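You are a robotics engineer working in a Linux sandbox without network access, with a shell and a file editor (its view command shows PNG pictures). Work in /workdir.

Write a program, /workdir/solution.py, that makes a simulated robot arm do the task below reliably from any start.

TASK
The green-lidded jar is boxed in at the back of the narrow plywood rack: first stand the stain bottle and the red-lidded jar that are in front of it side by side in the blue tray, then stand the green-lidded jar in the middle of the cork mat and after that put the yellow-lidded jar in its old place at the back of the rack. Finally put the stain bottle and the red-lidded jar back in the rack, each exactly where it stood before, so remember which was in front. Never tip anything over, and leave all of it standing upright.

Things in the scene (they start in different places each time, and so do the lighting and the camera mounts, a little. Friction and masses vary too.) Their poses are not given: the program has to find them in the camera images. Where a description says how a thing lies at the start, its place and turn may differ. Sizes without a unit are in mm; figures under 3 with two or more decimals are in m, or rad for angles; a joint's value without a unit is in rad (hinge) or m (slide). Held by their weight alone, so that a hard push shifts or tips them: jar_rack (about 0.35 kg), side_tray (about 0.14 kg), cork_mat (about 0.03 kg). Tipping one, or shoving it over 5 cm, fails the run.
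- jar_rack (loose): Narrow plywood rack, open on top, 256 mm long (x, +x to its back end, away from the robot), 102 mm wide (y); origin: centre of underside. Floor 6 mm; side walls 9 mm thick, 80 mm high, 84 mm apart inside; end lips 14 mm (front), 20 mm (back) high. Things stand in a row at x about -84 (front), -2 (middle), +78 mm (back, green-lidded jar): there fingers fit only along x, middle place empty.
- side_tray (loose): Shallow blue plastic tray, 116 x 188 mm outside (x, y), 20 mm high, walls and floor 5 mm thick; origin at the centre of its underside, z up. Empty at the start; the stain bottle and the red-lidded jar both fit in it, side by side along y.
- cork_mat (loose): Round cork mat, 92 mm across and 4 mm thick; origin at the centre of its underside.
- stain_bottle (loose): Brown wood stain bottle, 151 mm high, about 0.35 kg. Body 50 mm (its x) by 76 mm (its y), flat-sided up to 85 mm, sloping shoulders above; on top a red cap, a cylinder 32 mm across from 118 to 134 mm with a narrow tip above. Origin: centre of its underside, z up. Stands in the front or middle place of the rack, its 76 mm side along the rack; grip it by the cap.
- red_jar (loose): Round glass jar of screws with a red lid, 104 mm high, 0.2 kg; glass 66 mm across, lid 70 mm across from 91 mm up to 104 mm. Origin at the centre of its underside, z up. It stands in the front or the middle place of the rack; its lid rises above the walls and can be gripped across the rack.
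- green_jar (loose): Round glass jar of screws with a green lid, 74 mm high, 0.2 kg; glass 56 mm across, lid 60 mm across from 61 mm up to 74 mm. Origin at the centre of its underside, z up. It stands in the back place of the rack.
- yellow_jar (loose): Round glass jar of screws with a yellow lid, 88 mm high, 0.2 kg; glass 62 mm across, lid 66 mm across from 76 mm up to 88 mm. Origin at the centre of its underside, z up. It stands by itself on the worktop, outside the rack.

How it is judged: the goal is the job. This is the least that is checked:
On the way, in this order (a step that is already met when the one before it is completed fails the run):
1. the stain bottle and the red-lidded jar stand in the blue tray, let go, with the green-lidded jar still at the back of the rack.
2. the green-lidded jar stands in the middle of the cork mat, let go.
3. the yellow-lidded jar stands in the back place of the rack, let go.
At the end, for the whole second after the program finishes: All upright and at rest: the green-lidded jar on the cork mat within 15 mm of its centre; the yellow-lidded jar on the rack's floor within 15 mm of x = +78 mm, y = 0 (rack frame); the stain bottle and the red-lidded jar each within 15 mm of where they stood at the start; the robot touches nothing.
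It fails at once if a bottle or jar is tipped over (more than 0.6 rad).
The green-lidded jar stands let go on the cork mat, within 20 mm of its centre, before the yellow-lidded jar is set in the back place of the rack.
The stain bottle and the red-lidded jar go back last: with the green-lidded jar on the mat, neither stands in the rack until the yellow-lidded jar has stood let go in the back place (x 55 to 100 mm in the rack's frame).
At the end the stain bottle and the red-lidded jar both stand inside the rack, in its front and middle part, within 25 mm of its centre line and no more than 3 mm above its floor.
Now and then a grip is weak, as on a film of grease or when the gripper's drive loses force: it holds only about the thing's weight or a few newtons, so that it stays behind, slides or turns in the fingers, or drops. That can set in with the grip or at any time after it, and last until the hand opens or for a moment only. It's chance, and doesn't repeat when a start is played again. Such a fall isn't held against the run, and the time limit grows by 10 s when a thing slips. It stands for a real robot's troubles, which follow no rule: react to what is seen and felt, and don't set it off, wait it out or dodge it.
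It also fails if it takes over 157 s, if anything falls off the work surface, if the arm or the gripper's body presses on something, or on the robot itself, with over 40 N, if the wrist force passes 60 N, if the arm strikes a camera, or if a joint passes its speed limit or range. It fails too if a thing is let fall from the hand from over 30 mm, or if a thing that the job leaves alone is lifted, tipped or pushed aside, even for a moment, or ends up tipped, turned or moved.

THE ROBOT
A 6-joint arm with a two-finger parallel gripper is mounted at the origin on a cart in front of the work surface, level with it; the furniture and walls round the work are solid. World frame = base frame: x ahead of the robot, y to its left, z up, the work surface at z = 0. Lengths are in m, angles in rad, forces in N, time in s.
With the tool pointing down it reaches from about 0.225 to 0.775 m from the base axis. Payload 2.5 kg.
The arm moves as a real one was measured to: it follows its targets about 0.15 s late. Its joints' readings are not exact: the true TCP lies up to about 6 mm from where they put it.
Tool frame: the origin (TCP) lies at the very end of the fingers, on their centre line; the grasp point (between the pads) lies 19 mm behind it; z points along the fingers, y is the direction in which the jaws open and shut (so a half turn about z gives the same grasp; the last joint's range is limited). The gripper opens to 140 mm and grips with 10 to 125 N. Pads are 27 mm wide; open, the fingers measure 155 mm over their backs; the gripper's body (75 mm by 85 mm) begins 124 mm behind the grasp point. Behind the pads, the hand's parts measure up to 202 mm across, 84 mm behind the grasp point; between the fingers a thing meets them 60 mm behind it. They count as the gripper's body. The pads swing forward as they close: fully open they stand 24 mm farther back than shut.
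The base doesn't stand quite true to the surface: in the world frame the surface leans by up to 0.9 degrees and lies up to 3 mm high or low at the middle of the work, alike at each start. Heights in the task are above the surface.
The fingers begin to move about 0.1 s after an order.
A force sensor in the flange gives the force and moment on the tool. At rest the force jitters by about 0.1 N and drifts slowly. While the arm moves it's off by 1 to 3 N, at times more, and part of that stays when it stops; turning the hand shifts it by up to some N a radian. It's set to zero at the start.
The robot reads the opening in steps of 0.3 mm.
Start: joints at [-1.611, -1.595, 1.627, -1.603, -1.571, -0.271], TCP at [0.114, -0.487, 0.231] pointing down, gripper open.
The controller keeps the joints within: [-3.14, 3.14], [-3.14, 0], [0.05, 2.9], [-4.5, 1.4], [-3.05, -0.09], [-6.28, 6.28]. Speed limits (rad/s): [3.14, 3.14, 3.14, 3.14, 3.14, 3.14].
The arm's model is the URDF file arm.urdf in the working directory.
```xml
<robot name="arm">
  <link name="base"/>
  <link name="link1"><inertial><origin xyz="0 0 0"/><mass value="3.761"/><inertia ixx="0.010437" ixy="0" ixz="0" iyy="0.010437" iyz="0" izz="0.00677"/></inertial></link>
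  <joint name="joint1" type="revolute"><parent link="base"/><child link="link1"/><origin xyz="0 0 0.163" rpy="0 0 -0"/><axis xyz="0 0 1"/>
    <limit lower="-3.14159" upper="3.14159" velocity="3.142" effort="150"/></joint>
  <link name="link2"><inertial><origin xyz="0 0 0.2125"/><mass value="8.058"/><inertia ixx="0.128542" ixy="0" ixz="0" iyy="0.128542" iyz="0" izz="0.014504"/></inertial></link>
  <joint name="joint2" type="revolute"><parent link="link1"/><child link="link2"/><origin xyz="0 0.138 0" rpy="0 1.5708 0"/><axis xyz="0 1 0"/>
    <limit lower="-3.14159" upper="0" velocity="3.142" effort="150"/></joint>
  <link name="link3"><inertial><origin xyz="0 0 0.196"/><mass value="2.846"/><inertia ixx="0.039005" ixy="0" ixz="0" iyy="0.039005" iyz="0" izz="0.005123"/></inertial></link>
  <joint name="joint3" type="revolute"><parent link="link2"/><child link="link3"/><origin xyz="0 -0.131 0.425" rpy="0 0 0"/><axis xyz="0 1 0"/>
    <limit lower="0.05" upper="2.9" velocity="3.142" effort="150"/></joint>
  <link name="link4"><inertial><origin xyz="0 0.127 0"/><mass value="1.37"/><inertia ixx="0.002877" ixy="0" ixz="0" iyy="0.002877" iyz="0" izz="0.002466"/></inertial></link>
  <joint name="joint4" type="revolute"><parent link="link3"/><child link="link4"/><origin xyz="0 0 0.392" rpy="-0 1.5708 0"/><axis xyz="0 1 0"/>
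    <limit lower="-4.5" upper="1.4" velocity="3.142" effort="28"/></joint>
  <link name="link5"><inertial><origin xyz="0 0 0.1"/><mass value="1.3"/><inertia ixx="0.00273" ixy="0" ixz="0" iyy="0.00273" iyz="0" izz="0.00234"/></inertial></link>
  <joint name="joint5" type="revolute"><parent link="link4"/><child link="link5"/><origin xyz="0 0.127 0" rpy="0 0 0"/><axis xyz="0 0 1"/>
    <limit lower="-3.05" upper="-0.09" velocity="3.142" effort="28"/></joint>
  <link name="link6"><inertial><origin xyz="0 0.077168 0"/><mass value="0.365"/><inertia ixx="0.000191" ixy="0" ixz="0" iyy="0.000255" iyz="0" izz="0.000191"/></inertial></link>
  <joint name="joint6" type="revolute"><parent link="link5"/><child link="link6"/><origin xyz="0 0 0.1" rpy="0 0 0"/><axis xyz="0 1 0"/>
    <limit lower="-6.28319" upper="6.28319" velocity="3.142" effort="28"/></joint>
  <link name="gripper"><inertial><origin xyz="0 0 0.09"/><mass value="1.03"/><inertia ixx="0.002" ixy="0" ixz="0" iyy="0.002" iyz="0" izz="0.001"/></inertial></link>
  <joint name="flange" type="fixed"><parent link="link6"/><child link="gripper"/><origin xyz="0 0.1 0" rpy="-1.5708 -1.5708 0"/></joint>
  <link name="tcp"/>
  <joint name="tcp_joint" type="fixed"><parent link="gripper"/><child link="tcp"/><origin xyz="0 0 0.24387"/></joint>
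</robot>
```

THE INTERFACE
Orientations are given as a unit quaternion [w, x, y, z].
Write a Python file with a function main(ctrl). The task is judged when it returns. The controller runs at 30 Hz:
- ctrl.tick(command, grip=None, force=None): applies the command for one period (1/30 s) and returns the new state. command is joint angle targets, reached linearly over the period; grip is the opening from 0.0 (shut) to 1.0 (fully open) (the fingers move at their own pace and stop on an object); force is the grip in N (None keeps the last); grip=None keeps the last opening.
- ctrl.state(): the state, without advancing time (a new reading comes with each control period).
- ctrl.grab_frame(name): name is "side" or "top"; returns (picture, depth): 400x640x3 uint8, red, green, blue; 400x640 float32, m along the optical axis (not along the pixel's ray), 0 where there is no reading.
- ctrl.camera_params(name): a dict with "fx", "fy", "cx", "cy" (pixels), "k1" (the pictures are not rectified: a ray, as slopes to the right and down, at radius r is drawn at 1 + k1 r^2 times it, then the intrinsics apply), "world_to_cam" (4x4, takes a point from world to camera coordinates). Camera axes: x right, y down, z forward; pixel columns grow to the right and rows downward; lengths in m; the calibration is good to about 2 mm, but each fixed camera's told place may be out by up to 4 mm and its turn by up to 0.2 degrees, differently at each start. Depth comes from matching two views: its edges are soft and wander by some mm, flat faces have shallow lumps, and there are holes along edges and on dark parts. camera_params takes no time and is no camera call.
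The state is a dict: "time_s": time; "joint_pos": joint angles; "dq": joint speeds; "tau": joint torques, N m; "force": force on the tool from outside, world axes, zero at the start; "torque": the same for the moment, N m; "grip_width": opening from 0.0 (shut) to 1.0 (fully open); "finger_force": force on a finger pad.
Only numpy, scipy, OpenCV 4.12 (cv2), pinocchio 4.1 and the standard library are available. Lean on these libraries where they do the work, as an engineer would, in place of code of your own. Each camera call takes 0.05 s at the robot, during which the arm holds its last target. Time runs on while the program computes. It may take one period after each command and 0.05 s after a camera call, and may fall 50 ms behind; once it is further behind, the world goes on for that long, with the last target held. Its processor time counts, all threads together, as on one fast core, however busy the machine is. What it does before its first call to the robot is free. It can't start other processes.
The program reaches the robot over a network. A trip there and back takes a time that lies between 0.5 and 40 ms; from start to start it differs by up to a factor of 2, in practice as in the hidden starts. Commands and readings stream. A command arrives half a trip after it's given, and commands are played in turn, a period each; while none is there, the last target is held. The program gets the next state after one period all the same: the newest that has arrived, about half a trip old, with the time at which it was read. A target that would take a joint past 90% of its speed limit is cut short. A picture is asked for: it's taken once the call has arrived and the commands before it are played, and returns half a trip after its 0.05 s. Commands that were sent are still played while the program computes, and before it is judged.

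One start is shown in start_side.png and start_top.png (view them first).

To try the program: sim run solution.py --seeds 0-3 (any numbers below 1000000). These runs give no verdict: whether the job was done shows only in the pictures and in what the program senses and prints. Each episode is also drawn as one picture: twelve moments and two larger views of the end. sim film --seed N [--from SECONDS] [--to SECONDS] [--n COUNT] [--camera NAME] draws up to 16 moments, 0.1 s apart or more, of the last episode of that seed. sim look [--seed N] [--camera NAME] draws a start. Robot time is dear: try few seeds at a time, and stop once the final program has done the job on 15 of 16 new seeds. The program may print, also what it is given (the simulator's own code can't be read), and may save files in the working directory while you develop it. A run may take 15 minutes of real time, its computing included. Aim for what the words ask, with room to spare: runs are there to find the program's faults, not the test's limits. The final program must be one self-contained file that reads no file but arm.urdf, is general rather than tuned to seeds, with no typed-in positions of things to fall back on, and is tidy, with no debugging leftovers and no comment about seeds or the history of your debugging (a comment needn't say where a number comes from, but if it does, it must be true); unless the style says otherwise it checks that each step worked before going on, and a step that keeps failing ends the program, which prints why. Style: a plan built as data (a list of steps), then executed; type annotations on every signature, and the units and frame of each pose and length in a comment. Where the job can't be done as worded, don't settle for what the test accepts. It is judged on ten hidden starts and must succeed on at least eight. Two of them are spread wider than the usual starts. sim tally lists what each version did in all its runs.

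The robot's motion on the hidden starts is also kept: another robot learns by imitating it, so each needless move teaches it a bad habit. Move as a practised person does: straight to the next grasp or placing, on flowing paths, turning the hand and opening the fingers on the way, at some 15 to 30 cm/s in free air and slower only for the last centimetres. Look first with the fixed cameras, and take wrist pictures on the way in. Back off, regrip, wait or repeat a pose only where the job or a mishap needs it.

View /workdir/start_side.png

View /workdir/start_top.png

```bash
cd /workdir; ls -la; sim --help; sim run --help; sim look --help; sim film --help; nproc; python3 -V
```

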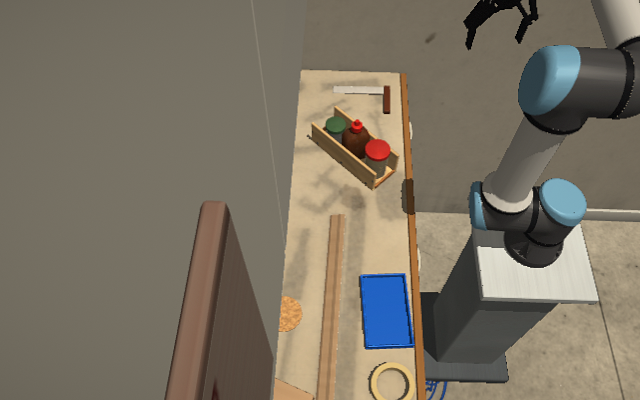

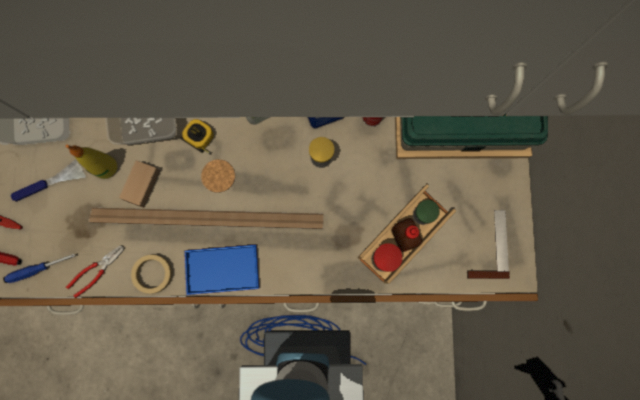

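```text
total 596
drwxr-xr-x  3 agent agent   4096 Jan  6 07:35 .
drwxr-xr-x 23 root  root    4096 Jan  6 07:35 ..
-rw-r--r--  1 agent agent   2854 Jan  1  1970 arm.urdf
drwxr-xr-x  2 agent agent   4096 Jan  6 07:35 pics
-rw-r--r--  1 agent agent 278265 Jan  1  1970 start_side.png
-rw-r--r--  1 agent agent 312506 Jan  1  1970 start_top.png
usage: sim [-h] {run,look,film,tally} ...

positional arguments:
  {run,look,film,tally}

options:
  -h, --help            show this help message and exit
usage: sim run [-h] [--seeds SEEDS] [--film] program

positional arguments:
  program

options:
  -h, --help     show this help message and exit
  --seeds SEEDS
  --film
usage: sim look [-h] [--seed SEED] [--camera CAMERA]

options:
  -h, --help       show this help message and exit
  --seed SEED
  --camera CAMERA
usage: sim film [-h] [--seed SEED] [--from START] [--to STOP] [--n N]
                [--camera CAMERA]

options:
  -h, --help       show this help message and exit
  --seed SEED
  --from START
  --to STOP
  --n N
  --camera CAMERA
4
Python 3.13.15
```

```bash
cd /workdir; mkdir -p data; cat > cap.py <<'E'
import numpy as np, pickle, os, time
def main(ctrl):
    d={}
    for n in ("top","side"):
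        d[n]=[ctrl.grab_frame(n) for _ in range(3)]
        d[n+"_p"]=ctrl.camera_params(n)
    d["s"]=ctrl.state()
    k=len(os.listdir("data"))
    pickle.dump(d,open(f"data/{time.time_ns()}.pkl","wb"))
    print(d["top_p"],d["side_p"],d["s"])
E
sim run cap.py --seeds 0-1; ls data pics; sim tally
```

```text
seed 0: ran (1.72 s)
  peaks (forces smoothed over 0.04 s; joint_speed as a share of its limit): {'wrist_N': 0.03, 'joint_speed': 0.0}
  printed:
    {'fx': 508.32868520911705, 'fy': 508.32868520911705, 'cx': 322.29544740969743, 'cy': 213.49262277092814, 'k1': 0.00696876344176121, 'world_to_cam': array([[ 0.0040206 , -0.99994447,  0.00974087, -0.04510659],
           [-0.98719152, -0.00552253, -0.15944404,  0.55612897],
           [ 0.15948898, -0.00897504, -0.98715891,  1.26177071],
           [ 0.        ,  0.        ,  0.        ,  1.        ]])} {'fx': 511.71117759549287, 'fy': 511.71117759549287, 'cx': 329.0951085911522, 'cy': 210.66412231327996, 'k1': -0.01620894722623391, 'world_to_cam': array([[-9.99818541e-01,  1.60313642e-02, -1.02898266e-02,
             5.39512385e-01],
           [ 1.90492708e-02,  8.38498217e-01, -5.44571267e-01,
             7.14763384e-02],
           [-1.02219034e-04, -5.44668464e-01, -8.38651450e-01,
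             1.38445598e+00],
           [ 0.00000000e+00,  0.00000000e+00,  0.00000000e+00,
             1.00000000e+00]])} {'time_s': 0.4083, 'joint_pos': array([-1.6113  , -1.5945  ,  1.6272  , -1.6035  , -1.5708  , -0.271296]), 'dq': array([ 0.00095038,  0.00010094,  0.001963  , -0.00122882, -0.00184968,
           -0.00043043]), 'tau': array([ 2.08680517e-02, -2.30323978e+01, -2.36744416e+01, -2.57757989e+00,
           -1.47183091e-01,  3.58899152e-02]), 'force': array([-0.19850824, -0.1034084 ,  0.03443138]), 'torque': array([0.00222716, 0.000752  , 0.00188305]), 'finger_force': 0.0, 'grip_width': 1.0004142857142857}
seed 1: ran (1.77 s)
  peaks (forces smoothed over 0.04 s; joint_speed as a share of its limit): {'wrist_N': 0.03, 'joint_speed': 0.0}
  printed:
    {'fx': 508.32868520911705, 'fy': 508.32868520911705, 'cx': 322.29544740969743, 'cy': 213.49262277092814, 'k1': 0.00696876344176121, 'world_to_cam': array([[-0.01925968, -0.99973275,  0.01278641, -0.05244884],
           [-0.99065969,  0.01735508, -0.13524861,  0.52780296],
           [ 0.13499055, -0.01527183, -0.99072919,  1.27160919],
           [ 0.        ,  0.        ,  0.        ,  1.        ]])} {'fx': 511.71117759549287, 'fy': 511.71117759549287, 'cx': 329.0951085911522, 'cy': 210.66412231327996, 'k1': -0.01620894722623391, 'world_to_cam': array([[-0.99928182,  0.03700716, -0.00814302,  0.53968392],
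           [ 0.03554574,  0.84104331, -0.53979871,  0.06236803],
           [-0.01312779, -0.53970049, -0.84175474,  1.41427294],
           [ 0.        ,  0.        ,  0.        ,  1.        ]])} {'time_s': 0.4583, 'joint_pos': array([-1.6113  , -1.5945  ,  1.6272  , -1.6035  , -1.5708  , -0.271308]), 'dq': array([-0.0005017 ,  0.00093256,  0.00080589, -0.00131726, -0.00046503,
            0.00128334]), 'tau': array([  0.03274188, -22.989555  , -23.73990572,  -2.61809136,
            -0.06162474,  -0.0574858 ]), 'force': array([-0.19707796, -0.17075482, -0.16028393]), 'torque': array([ 0.0056618 ,  0.00711845, -0.01012737]), 'finger_force': 0.0, 'grip_width': 1.0004142857142857}
2 run
data:
1799220974935517664.pkl
1799220975044072075.pkl

pics:
version 1, cap.py: 2 runs, on seeds 0-1; peak wrist force 0 N, highest fall 0 mm, largest shift of a thing to be left alone 0 mm
The program as it stands hasn't run.
```

```bash
cd /workdir; sed -i '/print/d' cap.py; sim run cap.py --seeds 2-13 | grep -c ran; i=0; for f in $(ls data/*.pkl); do mv $f data/s$i.pkl; i=$((i+1)); done; ls data pics; sim look --seed 0; sim look --seed 0 --camera foo
cat > v.py <<'E'
import pickle,cv2,numpy as np
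ims=[pickle.load(open(f"data/s{i}.pkl","rb")) for i in range(14)]
t=[d["top"][0][0][90:330] for d in ims]
cv2.imwrite("pics/tops.png",np.vstack([np.hstack(t[i:i+2]) for i in range(0,14,2)])[...,::-1])
t=[d["side"][0][0][:,200:520] for d in ims]+[np.zeros((400,320,3),np.uint8)]
cv2.imwrite("pics/sides.png",np.vstack([np.hstack(t[i:i+5]) for i in range(0,15,5)])[...,::-1])
E
python3 v.py
```

View /workdir/pics/tops.png

View /workdir/pics/sides.png

```text
12
data:
s0.pkl
s1.pkl
s10.pkl
s11.pkl
s12.pkl
s13.pkl
s2.pkl
s3.pkl
s4.pkl
s5.pkl
s6.pkl
s7.pkl
s8.pkl
s9.pkl

pics:
picture: /workdir/pics/look_1.png
refused: cameras: side, top
```

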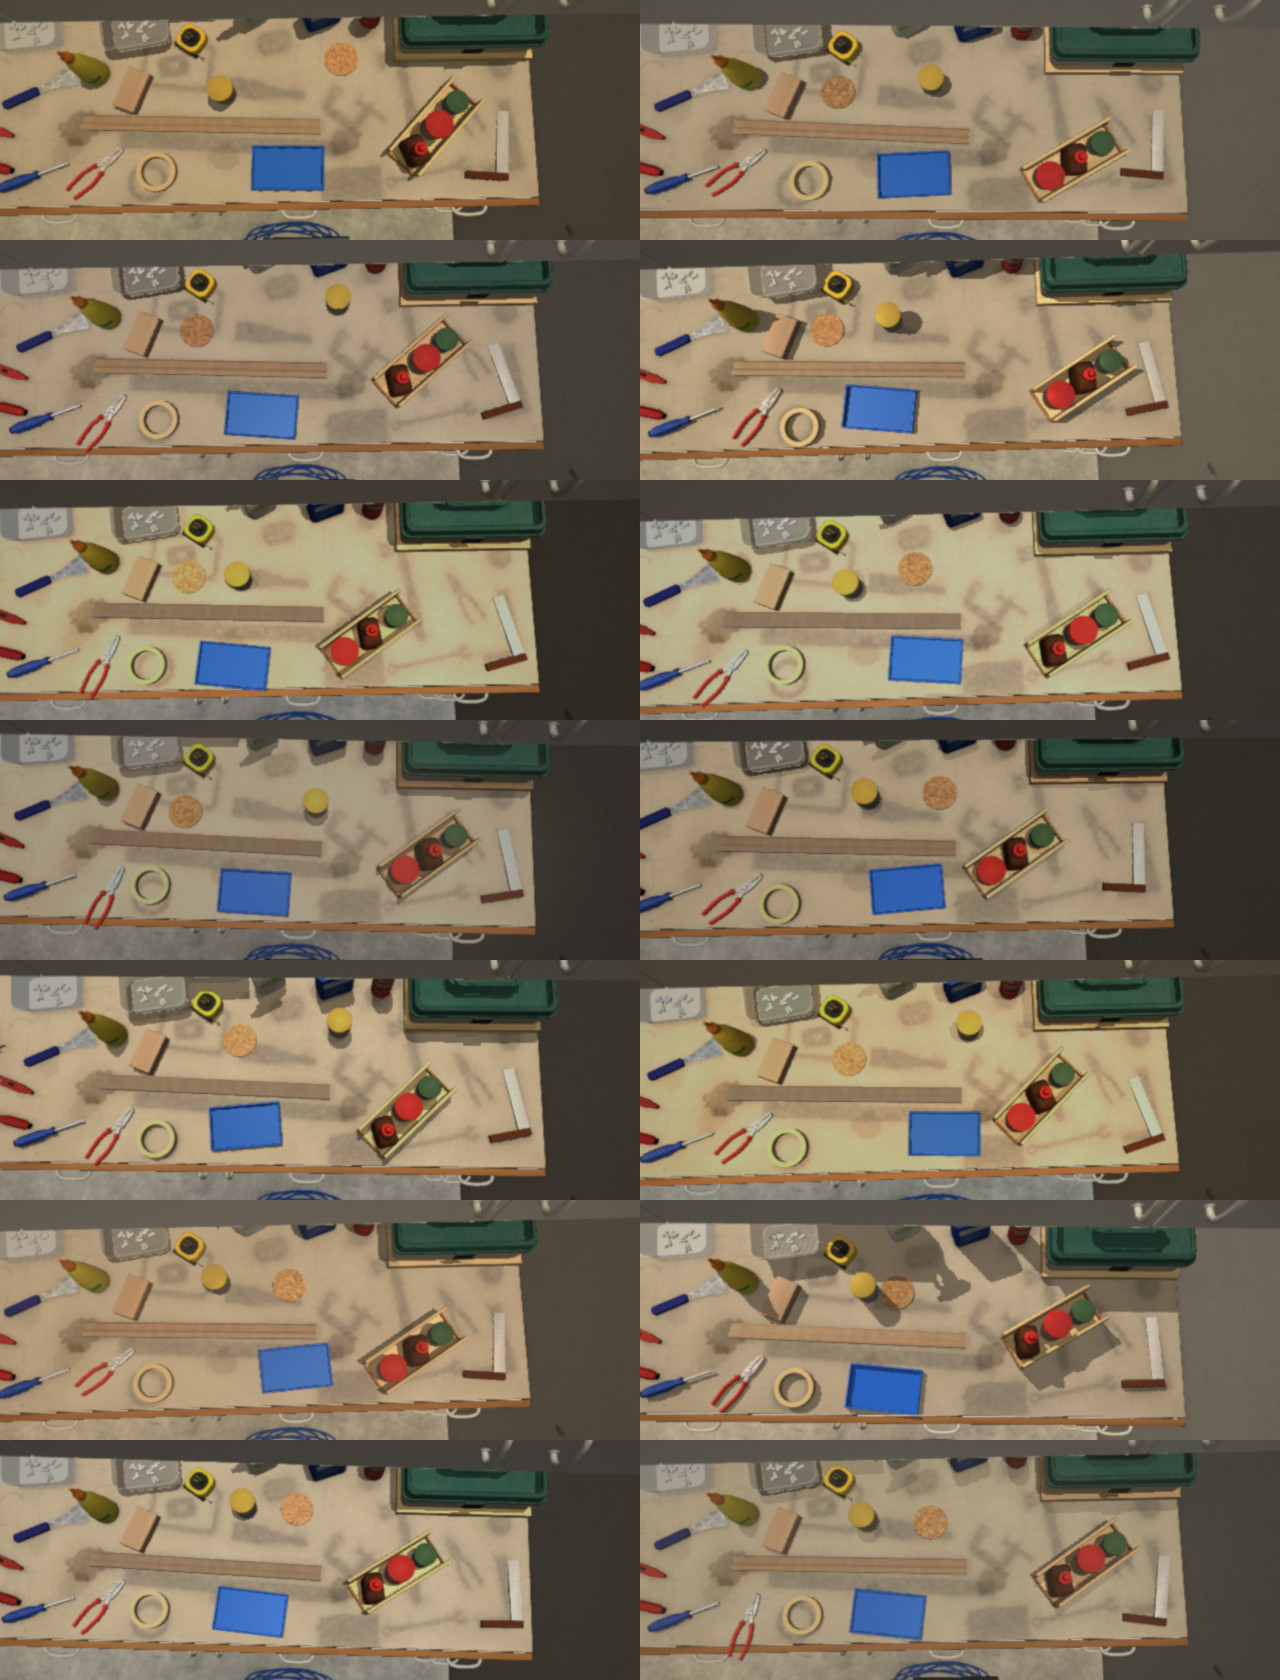

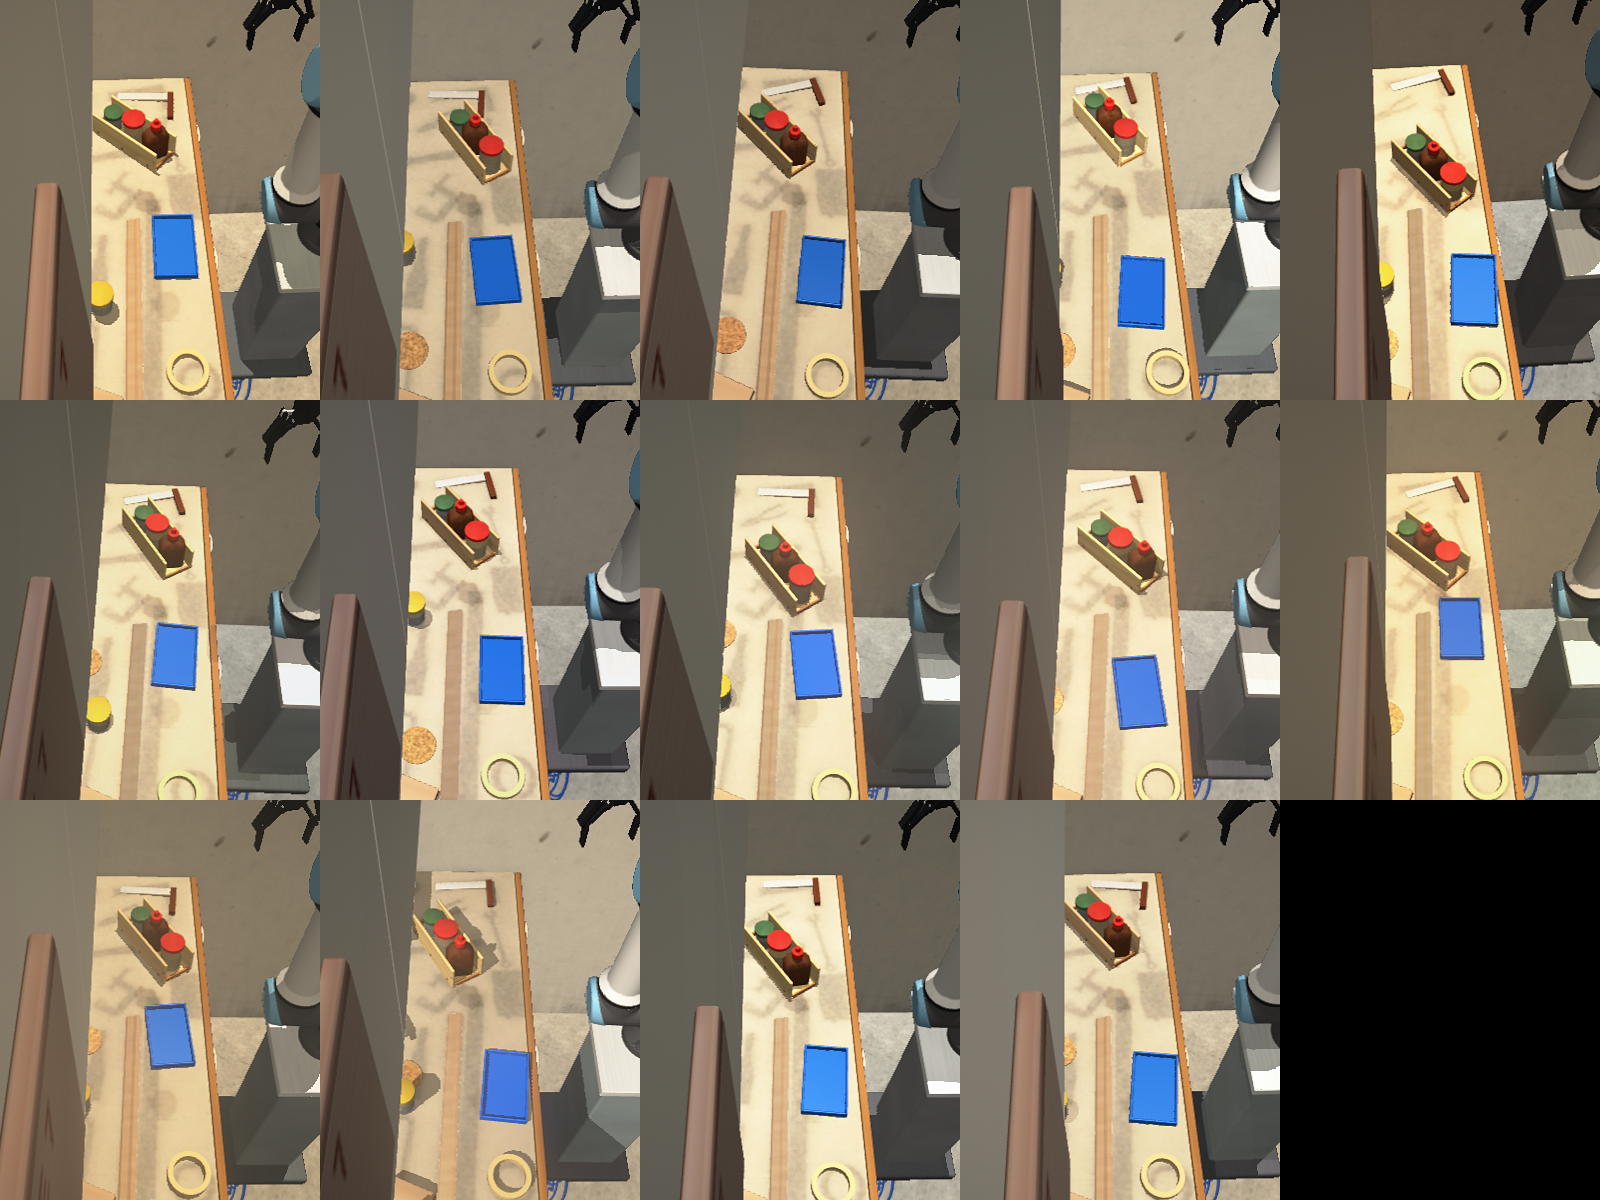

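```bash
cd /workdir; cat > u.py <<'E'
import pickle,cv2,numpy as np
def load(i): return pickle.load(open(f"data/s{i}.pkl","rb"))
def cloud(dep,p):
    v,u=np.mgrid[:400,:640]; x=(u-p['cx'])/p['fx']; y=(v-p['cy'])/p['fy']
    a,b=x,y
    for _ in range(4):
        s=1+p['k1']*(a*a+b*b); a,b=x/s,y/s
    T=np.linalg.inv(p['world_to_cam'])
    return np.stack([a*dep,b*dep,dep],-1)@T[:3,:3].T+T[:3,3]
E
cat > v.py <<'E'
from u import *
d=load(0)
out=[]
for n in("top","side"):
    im,dep=d[n][0]; P=cloud(dep,d[n+"_p"]); print(np.linalg.inv(d[n+"_p"]['world_to_cam'])[:3,3])
    z=cv2.applyColorMap(np.clip((P[...,2]+.02)/.18*255,0,255).astype(np.uint8),cv2.COLORMAP_TURBO); z[dep==0]=0
    out.append(np.hstack([im[...,::-1],z]))
    if n=="top":
        for v in range(0,125,8): print(v,P[v,320].round(3),P[v,520].round(3),P[v,100].round(3))
    else:
        for u in range(0,320,15): print(u,P[100,u].round(3),P[350,u].round(3))
    print(np.std(np.array([f[1] for f in d[n]])[:,200:220,330:350],0).mean())
cv2.imwrite("pics/a.png",np.vstack(out))
im,dep=d["top"][0];P=cloud(dep,d["top_p"])
z=cv2.applyColorMap(np.clip((P[...,2]+.02)/.18*255,0,255).astype(np.uint8),cv2.COLORMAP_TURBO); z[dep==0]=0
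cv2.imwrite("pics/b.png",cv2.resize(np.hstack([im[150:280,370:500,::-1],z[150:280,370:500]]),None,fx=6,fy=6,interpolation=cv2.INTER_NEAREST))
# side view x-z
img=np.full((900,1000,3),255,np.uint8)
for n in("top","side"):
    im,dep=d[n][0]; P=cloud(dep,d[n+"_p"])[dep>0]; c=im[dep>0]
    u=(P[:,0]*800+150).astype(int); v=(850-P[:,2]*700).astype(int); k=(u>=0)&(u<1000)&(v>=0)&(v<900); img[v[k],u[k]]=c[k][:,::-1]
cv2.imwrite("pics/c.png",img)
E
python3 v.py
```

View /workdir/pics/a.png

View /workdir/pics/b.png

View /workdir/pics/c.png

View /workdir/pics/look_1.png

```text
[ 0.35020774 -0.04217509  1.33187558]
0 [ 0.596 -0.05   0.915] [ 0.594 -0.227  0.914] [0.595 0.139 0.919]
8 [ 0.594 -0.05   0.905] [ 0.594 -0.232  0.901] [0.594 0.143 0.909]
16 [ 0.594 -0.05   0.892] [ 0.594 -0.237  0.888] [0.594 0.149 0.896]
24 [ 0.594 -0.051  0.876] [ 0.595 -0.244  0.87 ] [0.595 0.156 0.88 ]
32 [ 0.595 -0.051  0.86 ] [ 0.595 -0.251  0.853] [0.596 0.163 0.863]
40 [ 0.594 -0.051  0.845] [ 0.595 -0.258  0.837] [0.594 0.168 0.851]
48 [ 0.596 -0.051  0.823] [ 0.593 -0.263  0.822] [0.594 0.176 0.833]
56 [ 0.597 -0.051  0.803] [ 0.586 -0.265  0.818] [0.596 0.185 0.811]
64 [ 0.595 -0.051  0.786] [ 0.579 -0.265  0.815] [0.596 0.193 0.791]
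72 [ 0.595 -0.051  0.765] [ 0.575 -0.27   0.804] [0.595 0.201 0.772]
80 [ 0.595 -0.052  0.739] [ 0.591 -0.296  0.741] [0.595 0.211 0.748]
88 [ 0.596 -0.052  0.711] [ 0.596 -0.312  0.702] [0.596 0.222 0.721]
96 [ 0.596 -0.052  0.683] [ 0.596 -0.323  0.674] [0.596 0.233 0.695]
104 [ 0.602 -0.053  0.636] [ 0.35  -0.042  1.332] [0.596 0.246 0.664]
112 [ 0.797 -0.061  0.037] [ 0.762 -0.558  0.116] [ 0.35  -0.042  1.332]
120 [ 0.787 -0.061  0.002] [ 0.741 -0.556  0.119] [0.78  0.51  0.048]
0.016383734
[0.55564568 0.69085741 1.22853179]
0 [0.598 0.641 1.18 ] [0.597 0.669 1.165]
15 [0.597 0.639 1.178] [0.597 0.669 1.163]
30 [0.597 0.637 1.176] [0.597 0.668 1.159]
45 [0.598 0.632 1.172] [0.598 0.666 1.154]
60 [0.597 0.63  1.17 ] [0.598 0.664 1.149]
75 [0.597 0.627 1.166] [0.597 0.663 1.146]
90 [0.598 0.622 1.161] [0.597 0.662 1.141]
105 [0.597 0.617 1.157] [0.597 0.66  1.135]
120 [0.597 0.612 1.151] [0.598 0.657 1.127]
135 [0.597 0.605 1.145] [0.598 0.655 1.118]
150 [0.598 0.598 1.137] [0.598 0.652 1.11 ]
165 [0.598 0.588 1.128] [0.597 0.649 1.1  ]
180 [0.597 0.579 1.118] [0.598 0.644 1.084]
195 [0.597 0.565 1.105] [0.598 0.638 1.066]
210 [0.597 0.547 1.086] [0.598 0.632 1.048]
225 [0.597 0.525 1.064] [0.596 0.627 1.03 ]
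240 [0.597 0.497 1.036] [0.59  0.628 1.032]
255 [0.598 0.444 0.983] [0.585 0.626 1.024]
270 [0.598 0.365 0.904] [0.584 0.612 0.98 ]
285 [0.597 0.234 0.772] [0.584 0.582 0.885]
300 [ 0.617 -0.539 -0.002] [ 0.623  0.3   -0.008]
315 [ 0.566 -0.471  0.064] [ 0.586  0.302 -0.007]
0.004267758
```

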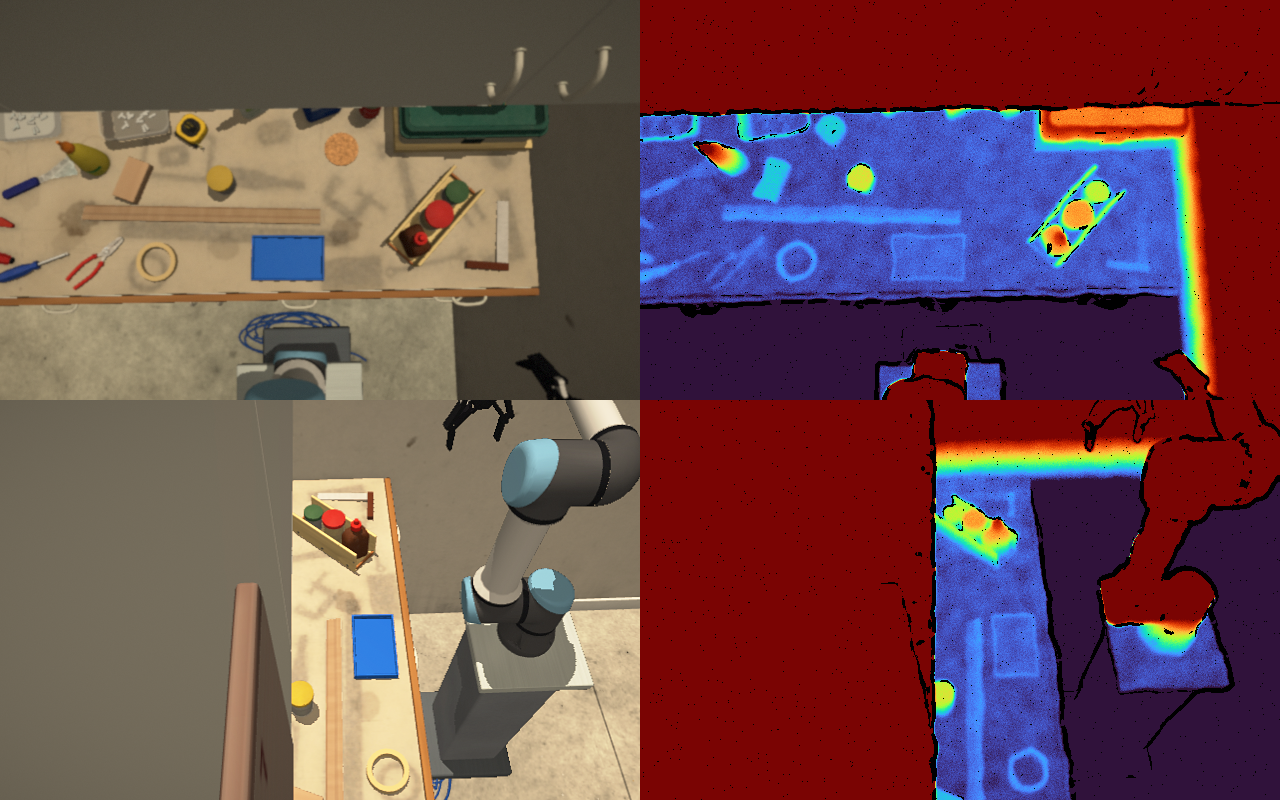

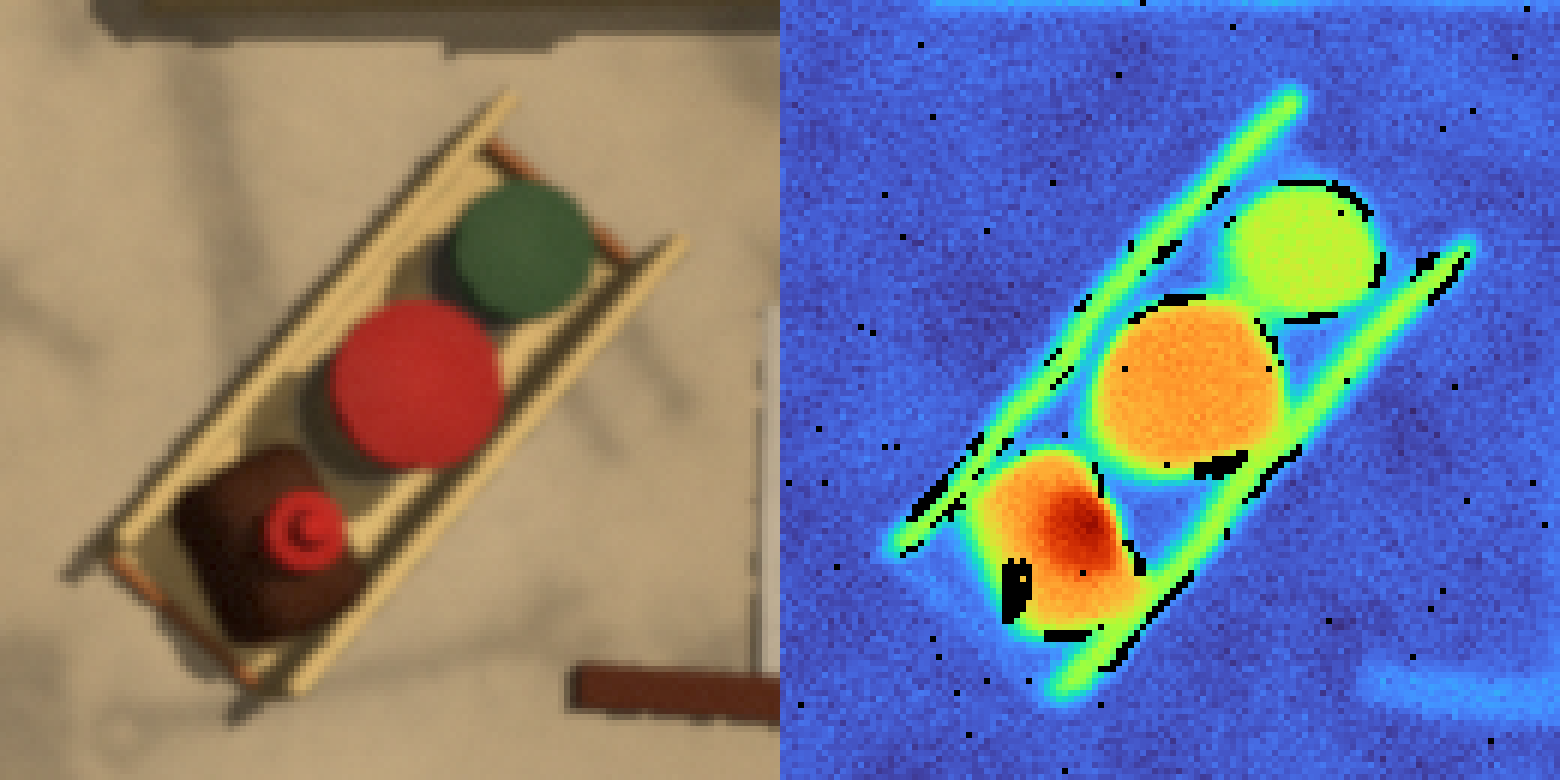

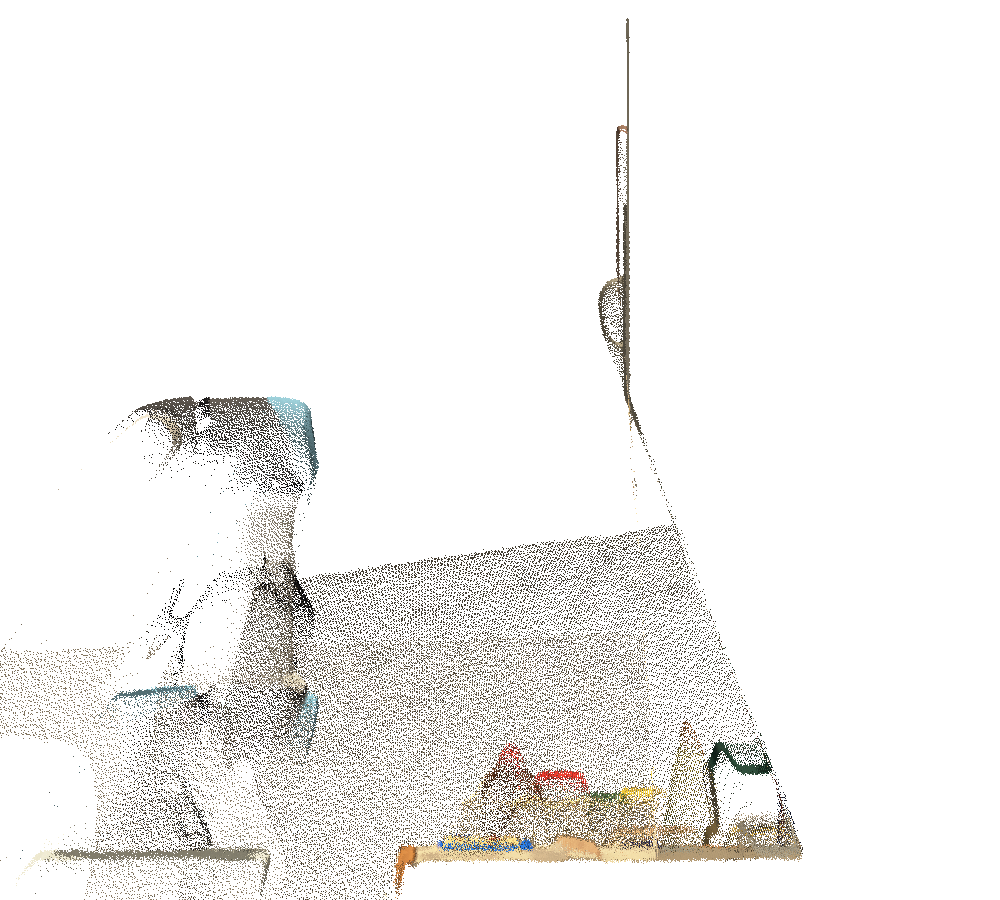

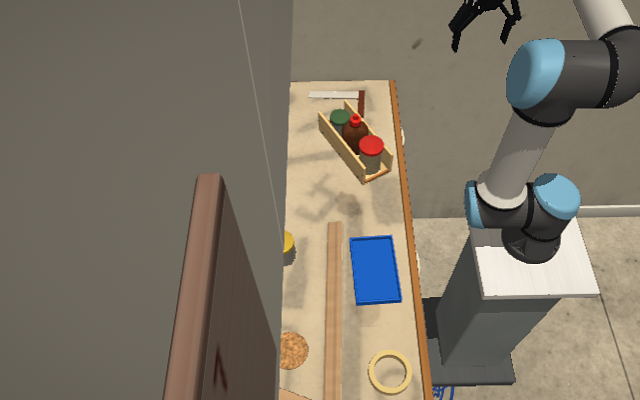

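```bash
cd /workdir; cat > v.py <<'E'
from u import *
def plane(P):
    k=(abs(P[:,2])<.02)&(P[:,0]>.33)&(P[:,0]<.8)&(abs(P[:,1])<.55); Q=P[k]; A=np.c_[Q[:,0]-.5,Q[:,1],np.ones(len(Q))]; w=np.ones(len(Q),bool)
    for t in(.008,.005,.004,.004):
        c=np.linalg.lstsq(A[w],Q[w,2],rcond=None)[0]; w=abs(A@c-Q[:,2])<t
    return c
for i in range(14):
    d=load(i); s=""
    for n in("top","side"):
        im,dep=d[n][0]; P=cloud(dep,d[n+"_p"]); c=plane(P[dep>0]); s+=f" {n} {(c*1000).round(1)}"
        if n=="top":
            h=P[...,2]-(c[0]*(P[...,0]-.5)+c[1]*P[...,1]+c[2]); hsv=cv2.cvtColor(im,cv2.COLOR_RGB2HSV)
            ok=(dep>0)&(P[...,0]<.75)&(P[...,0]>.3)
            for nm,m in dict(r=((hsv[...,0]<6)|(hsv[...,0]>172))&(h>.09)&(h<.12),g=(hsv[...,0]>40)&(hsv[...,0]<85)&(h>.06)&(h<.09)&(P[...,0]<.66),y=(hsv[...,0]>18)&(hsv[...,0]<35)&(hsv[...,1]>150)&(h>.08)&(h<.1)&(P[...,1]<.3)&(P[...,1]>-.2),b=(hsv[...,0]>95)&(hsv[...,0]<120)&(hsv[...,1]>100)&(h<.03)&(P[...,0]<.5)).items():
                m=m&ok; s+=f" {nm}{np.median(hsv[m],0).astype(int)}{np.median(h[m])*1000:.0f}"
            g=im[:140,320].astype(int); v=np.argmax(abs(np.diff(g,axis=0)).sum(1)[90:]>25)+90+.5
            R=cloud(np.ones((400,640)),d["top_p"]); o=np.linalg.inv(d["top_p"]['world_to_cam'])[:3,3]; r=(R[int(v),320]+R[int(v)+1,320])/2-o
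            xc=np.median(P[40:80,320,0]); s+=f" cab {xc:.3f} {o[2]+r[2]*(xc-o[0])/r[0]:.3f}"
    print(i,s)
d=load(4)
a=[cv2.resize(load(i)["top"][0][0][120:210,170:370,::-1],None,fx=4,fy=4,interpolation=cv2.INTER_NEAREST) for i in (4,11,6,9)]
cv2.imwrite("pics/a.png",np.vstack([np.hstack(a[:2]),np.hstack(a[2:])]))
a=[cv2.resize(load(i)["side"][0][0][85:205,280:410,::-1],None,fx=6,fy=6,interpolation=cv2.INTER_CUBIC) for i in (0,3)]
cv2.imwrite("pics/b.png",np.hstack(a))
E
python3 v.py
```

View /workdir/pics/a.png

View /workdir/pics/b.png

```text
0  top [ 2.5 -5.  -3.2] r[  2 202 172]108 g[ 48 101  83]77 y[ 21 177 183]88 b[107 183 163]6 cab 0.595 0.642 side [-0.7 -8.8 -4.6]
1  top [ 2.6 -5.8  0.9] r[  2 196 168]108 g[51 91 84]78 y[ 21 169 182]88 b[108 181 169]6 cab 0.600 0.646 side [-2.3 -5.6 -6.7]
2  top [ 1.9 -8.6  1. ] r[  1 196 168]107 g[52 87 83]79 y[ 21 168 179]86 b[108 154 181]6 cab 0.597 0.645 side [  5.3 -10.6   4.9]
3  top [ 3.9 -4.6  1.5] r[  2 198 181]109 g[50 93 89]78 y[ 21 173 194]86 b[109 163 188]5 cab 0.598 0.653 side [ 4.3 -3.6 -4.4]
4  top [ 0.5 -5.3 -3.8] r[  2 199 186]108 g[48 99 94]76 y[ 24 169 187]86 b[108 179 185]5 cab 0.597 0.642 side [ 0.7 -4.1 -3.3]
5  top [-0.2 -6.9 -3.2] r[  2 198 191]107 g[51 95 96]76 y[ 25 166 192]86 b[107 177 199]6 cab 0.594 0.640 side [ 3.5 -6.3 -8.1]
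6  top [ 4.  -7.   0.3] r[  2 181 165]108 g[46 80 86]77 y[ 23 154 168]87 b[110 163 167]6 cab 0.596 0.627 side [10.2 -6.5 -1.3]
7  top [ 5.4 -6.  -3.2] r[  2 200 165]107 g[51 93 80]78 y[ 21 172 173]88 b[109 185 174]5 cab 0.596 0.644 side [ 1.6 -8.8 -2.1]
8  top [ 3.2 -5.9 -2.4] r[  2 200 188]107 g[51 94 92]77 y[ 22 171 200]88 b[108 170 179]6 cab 0.602 0.650 side [ 1.7 -3.2 -4.7]
9  top [ 0.7 -5.3  1.5] r[  2 202 192]108 g[ 46 104  94]77 y[ 23 173 193]87 b[108 165 173]6 cab 0.596 0.647 side [  6.3 -11.3   3.2]
10  top [ 2.9 -3.2 -5.4] r[  2 188 178]109 g[45 90 88]78 y[ 20 166 183]87 b[109 151 176]5 cab 0.599 0.638 side [-0.3 -7.8 -4.3]
11  top [ 0.9 -6.5 -3.4] r[  2 197 176]109 g[51 90 88]79 y[ 21 170 187]86 b[109 197 188]6 cab 0.593 0.641 side [-0.5 -7.3  0.9]
12  top [ 4.6 -4.4 -0.9] r[  1 197 184]108 g[52 90 91]77 y[ 22 169 194]87 b[109 174 198]6 cab 0.594 0.653 side [ 1.2 -7.8  1.1]
13  top [ 4.3 -7.  -4.9] r[  2 185 165]109 g[47 84 87]76 y[ 22 161 175]88 b[109 164 173]6 cab 0.597 0.635 side [ 0.3 -6.8 -1.1]
```

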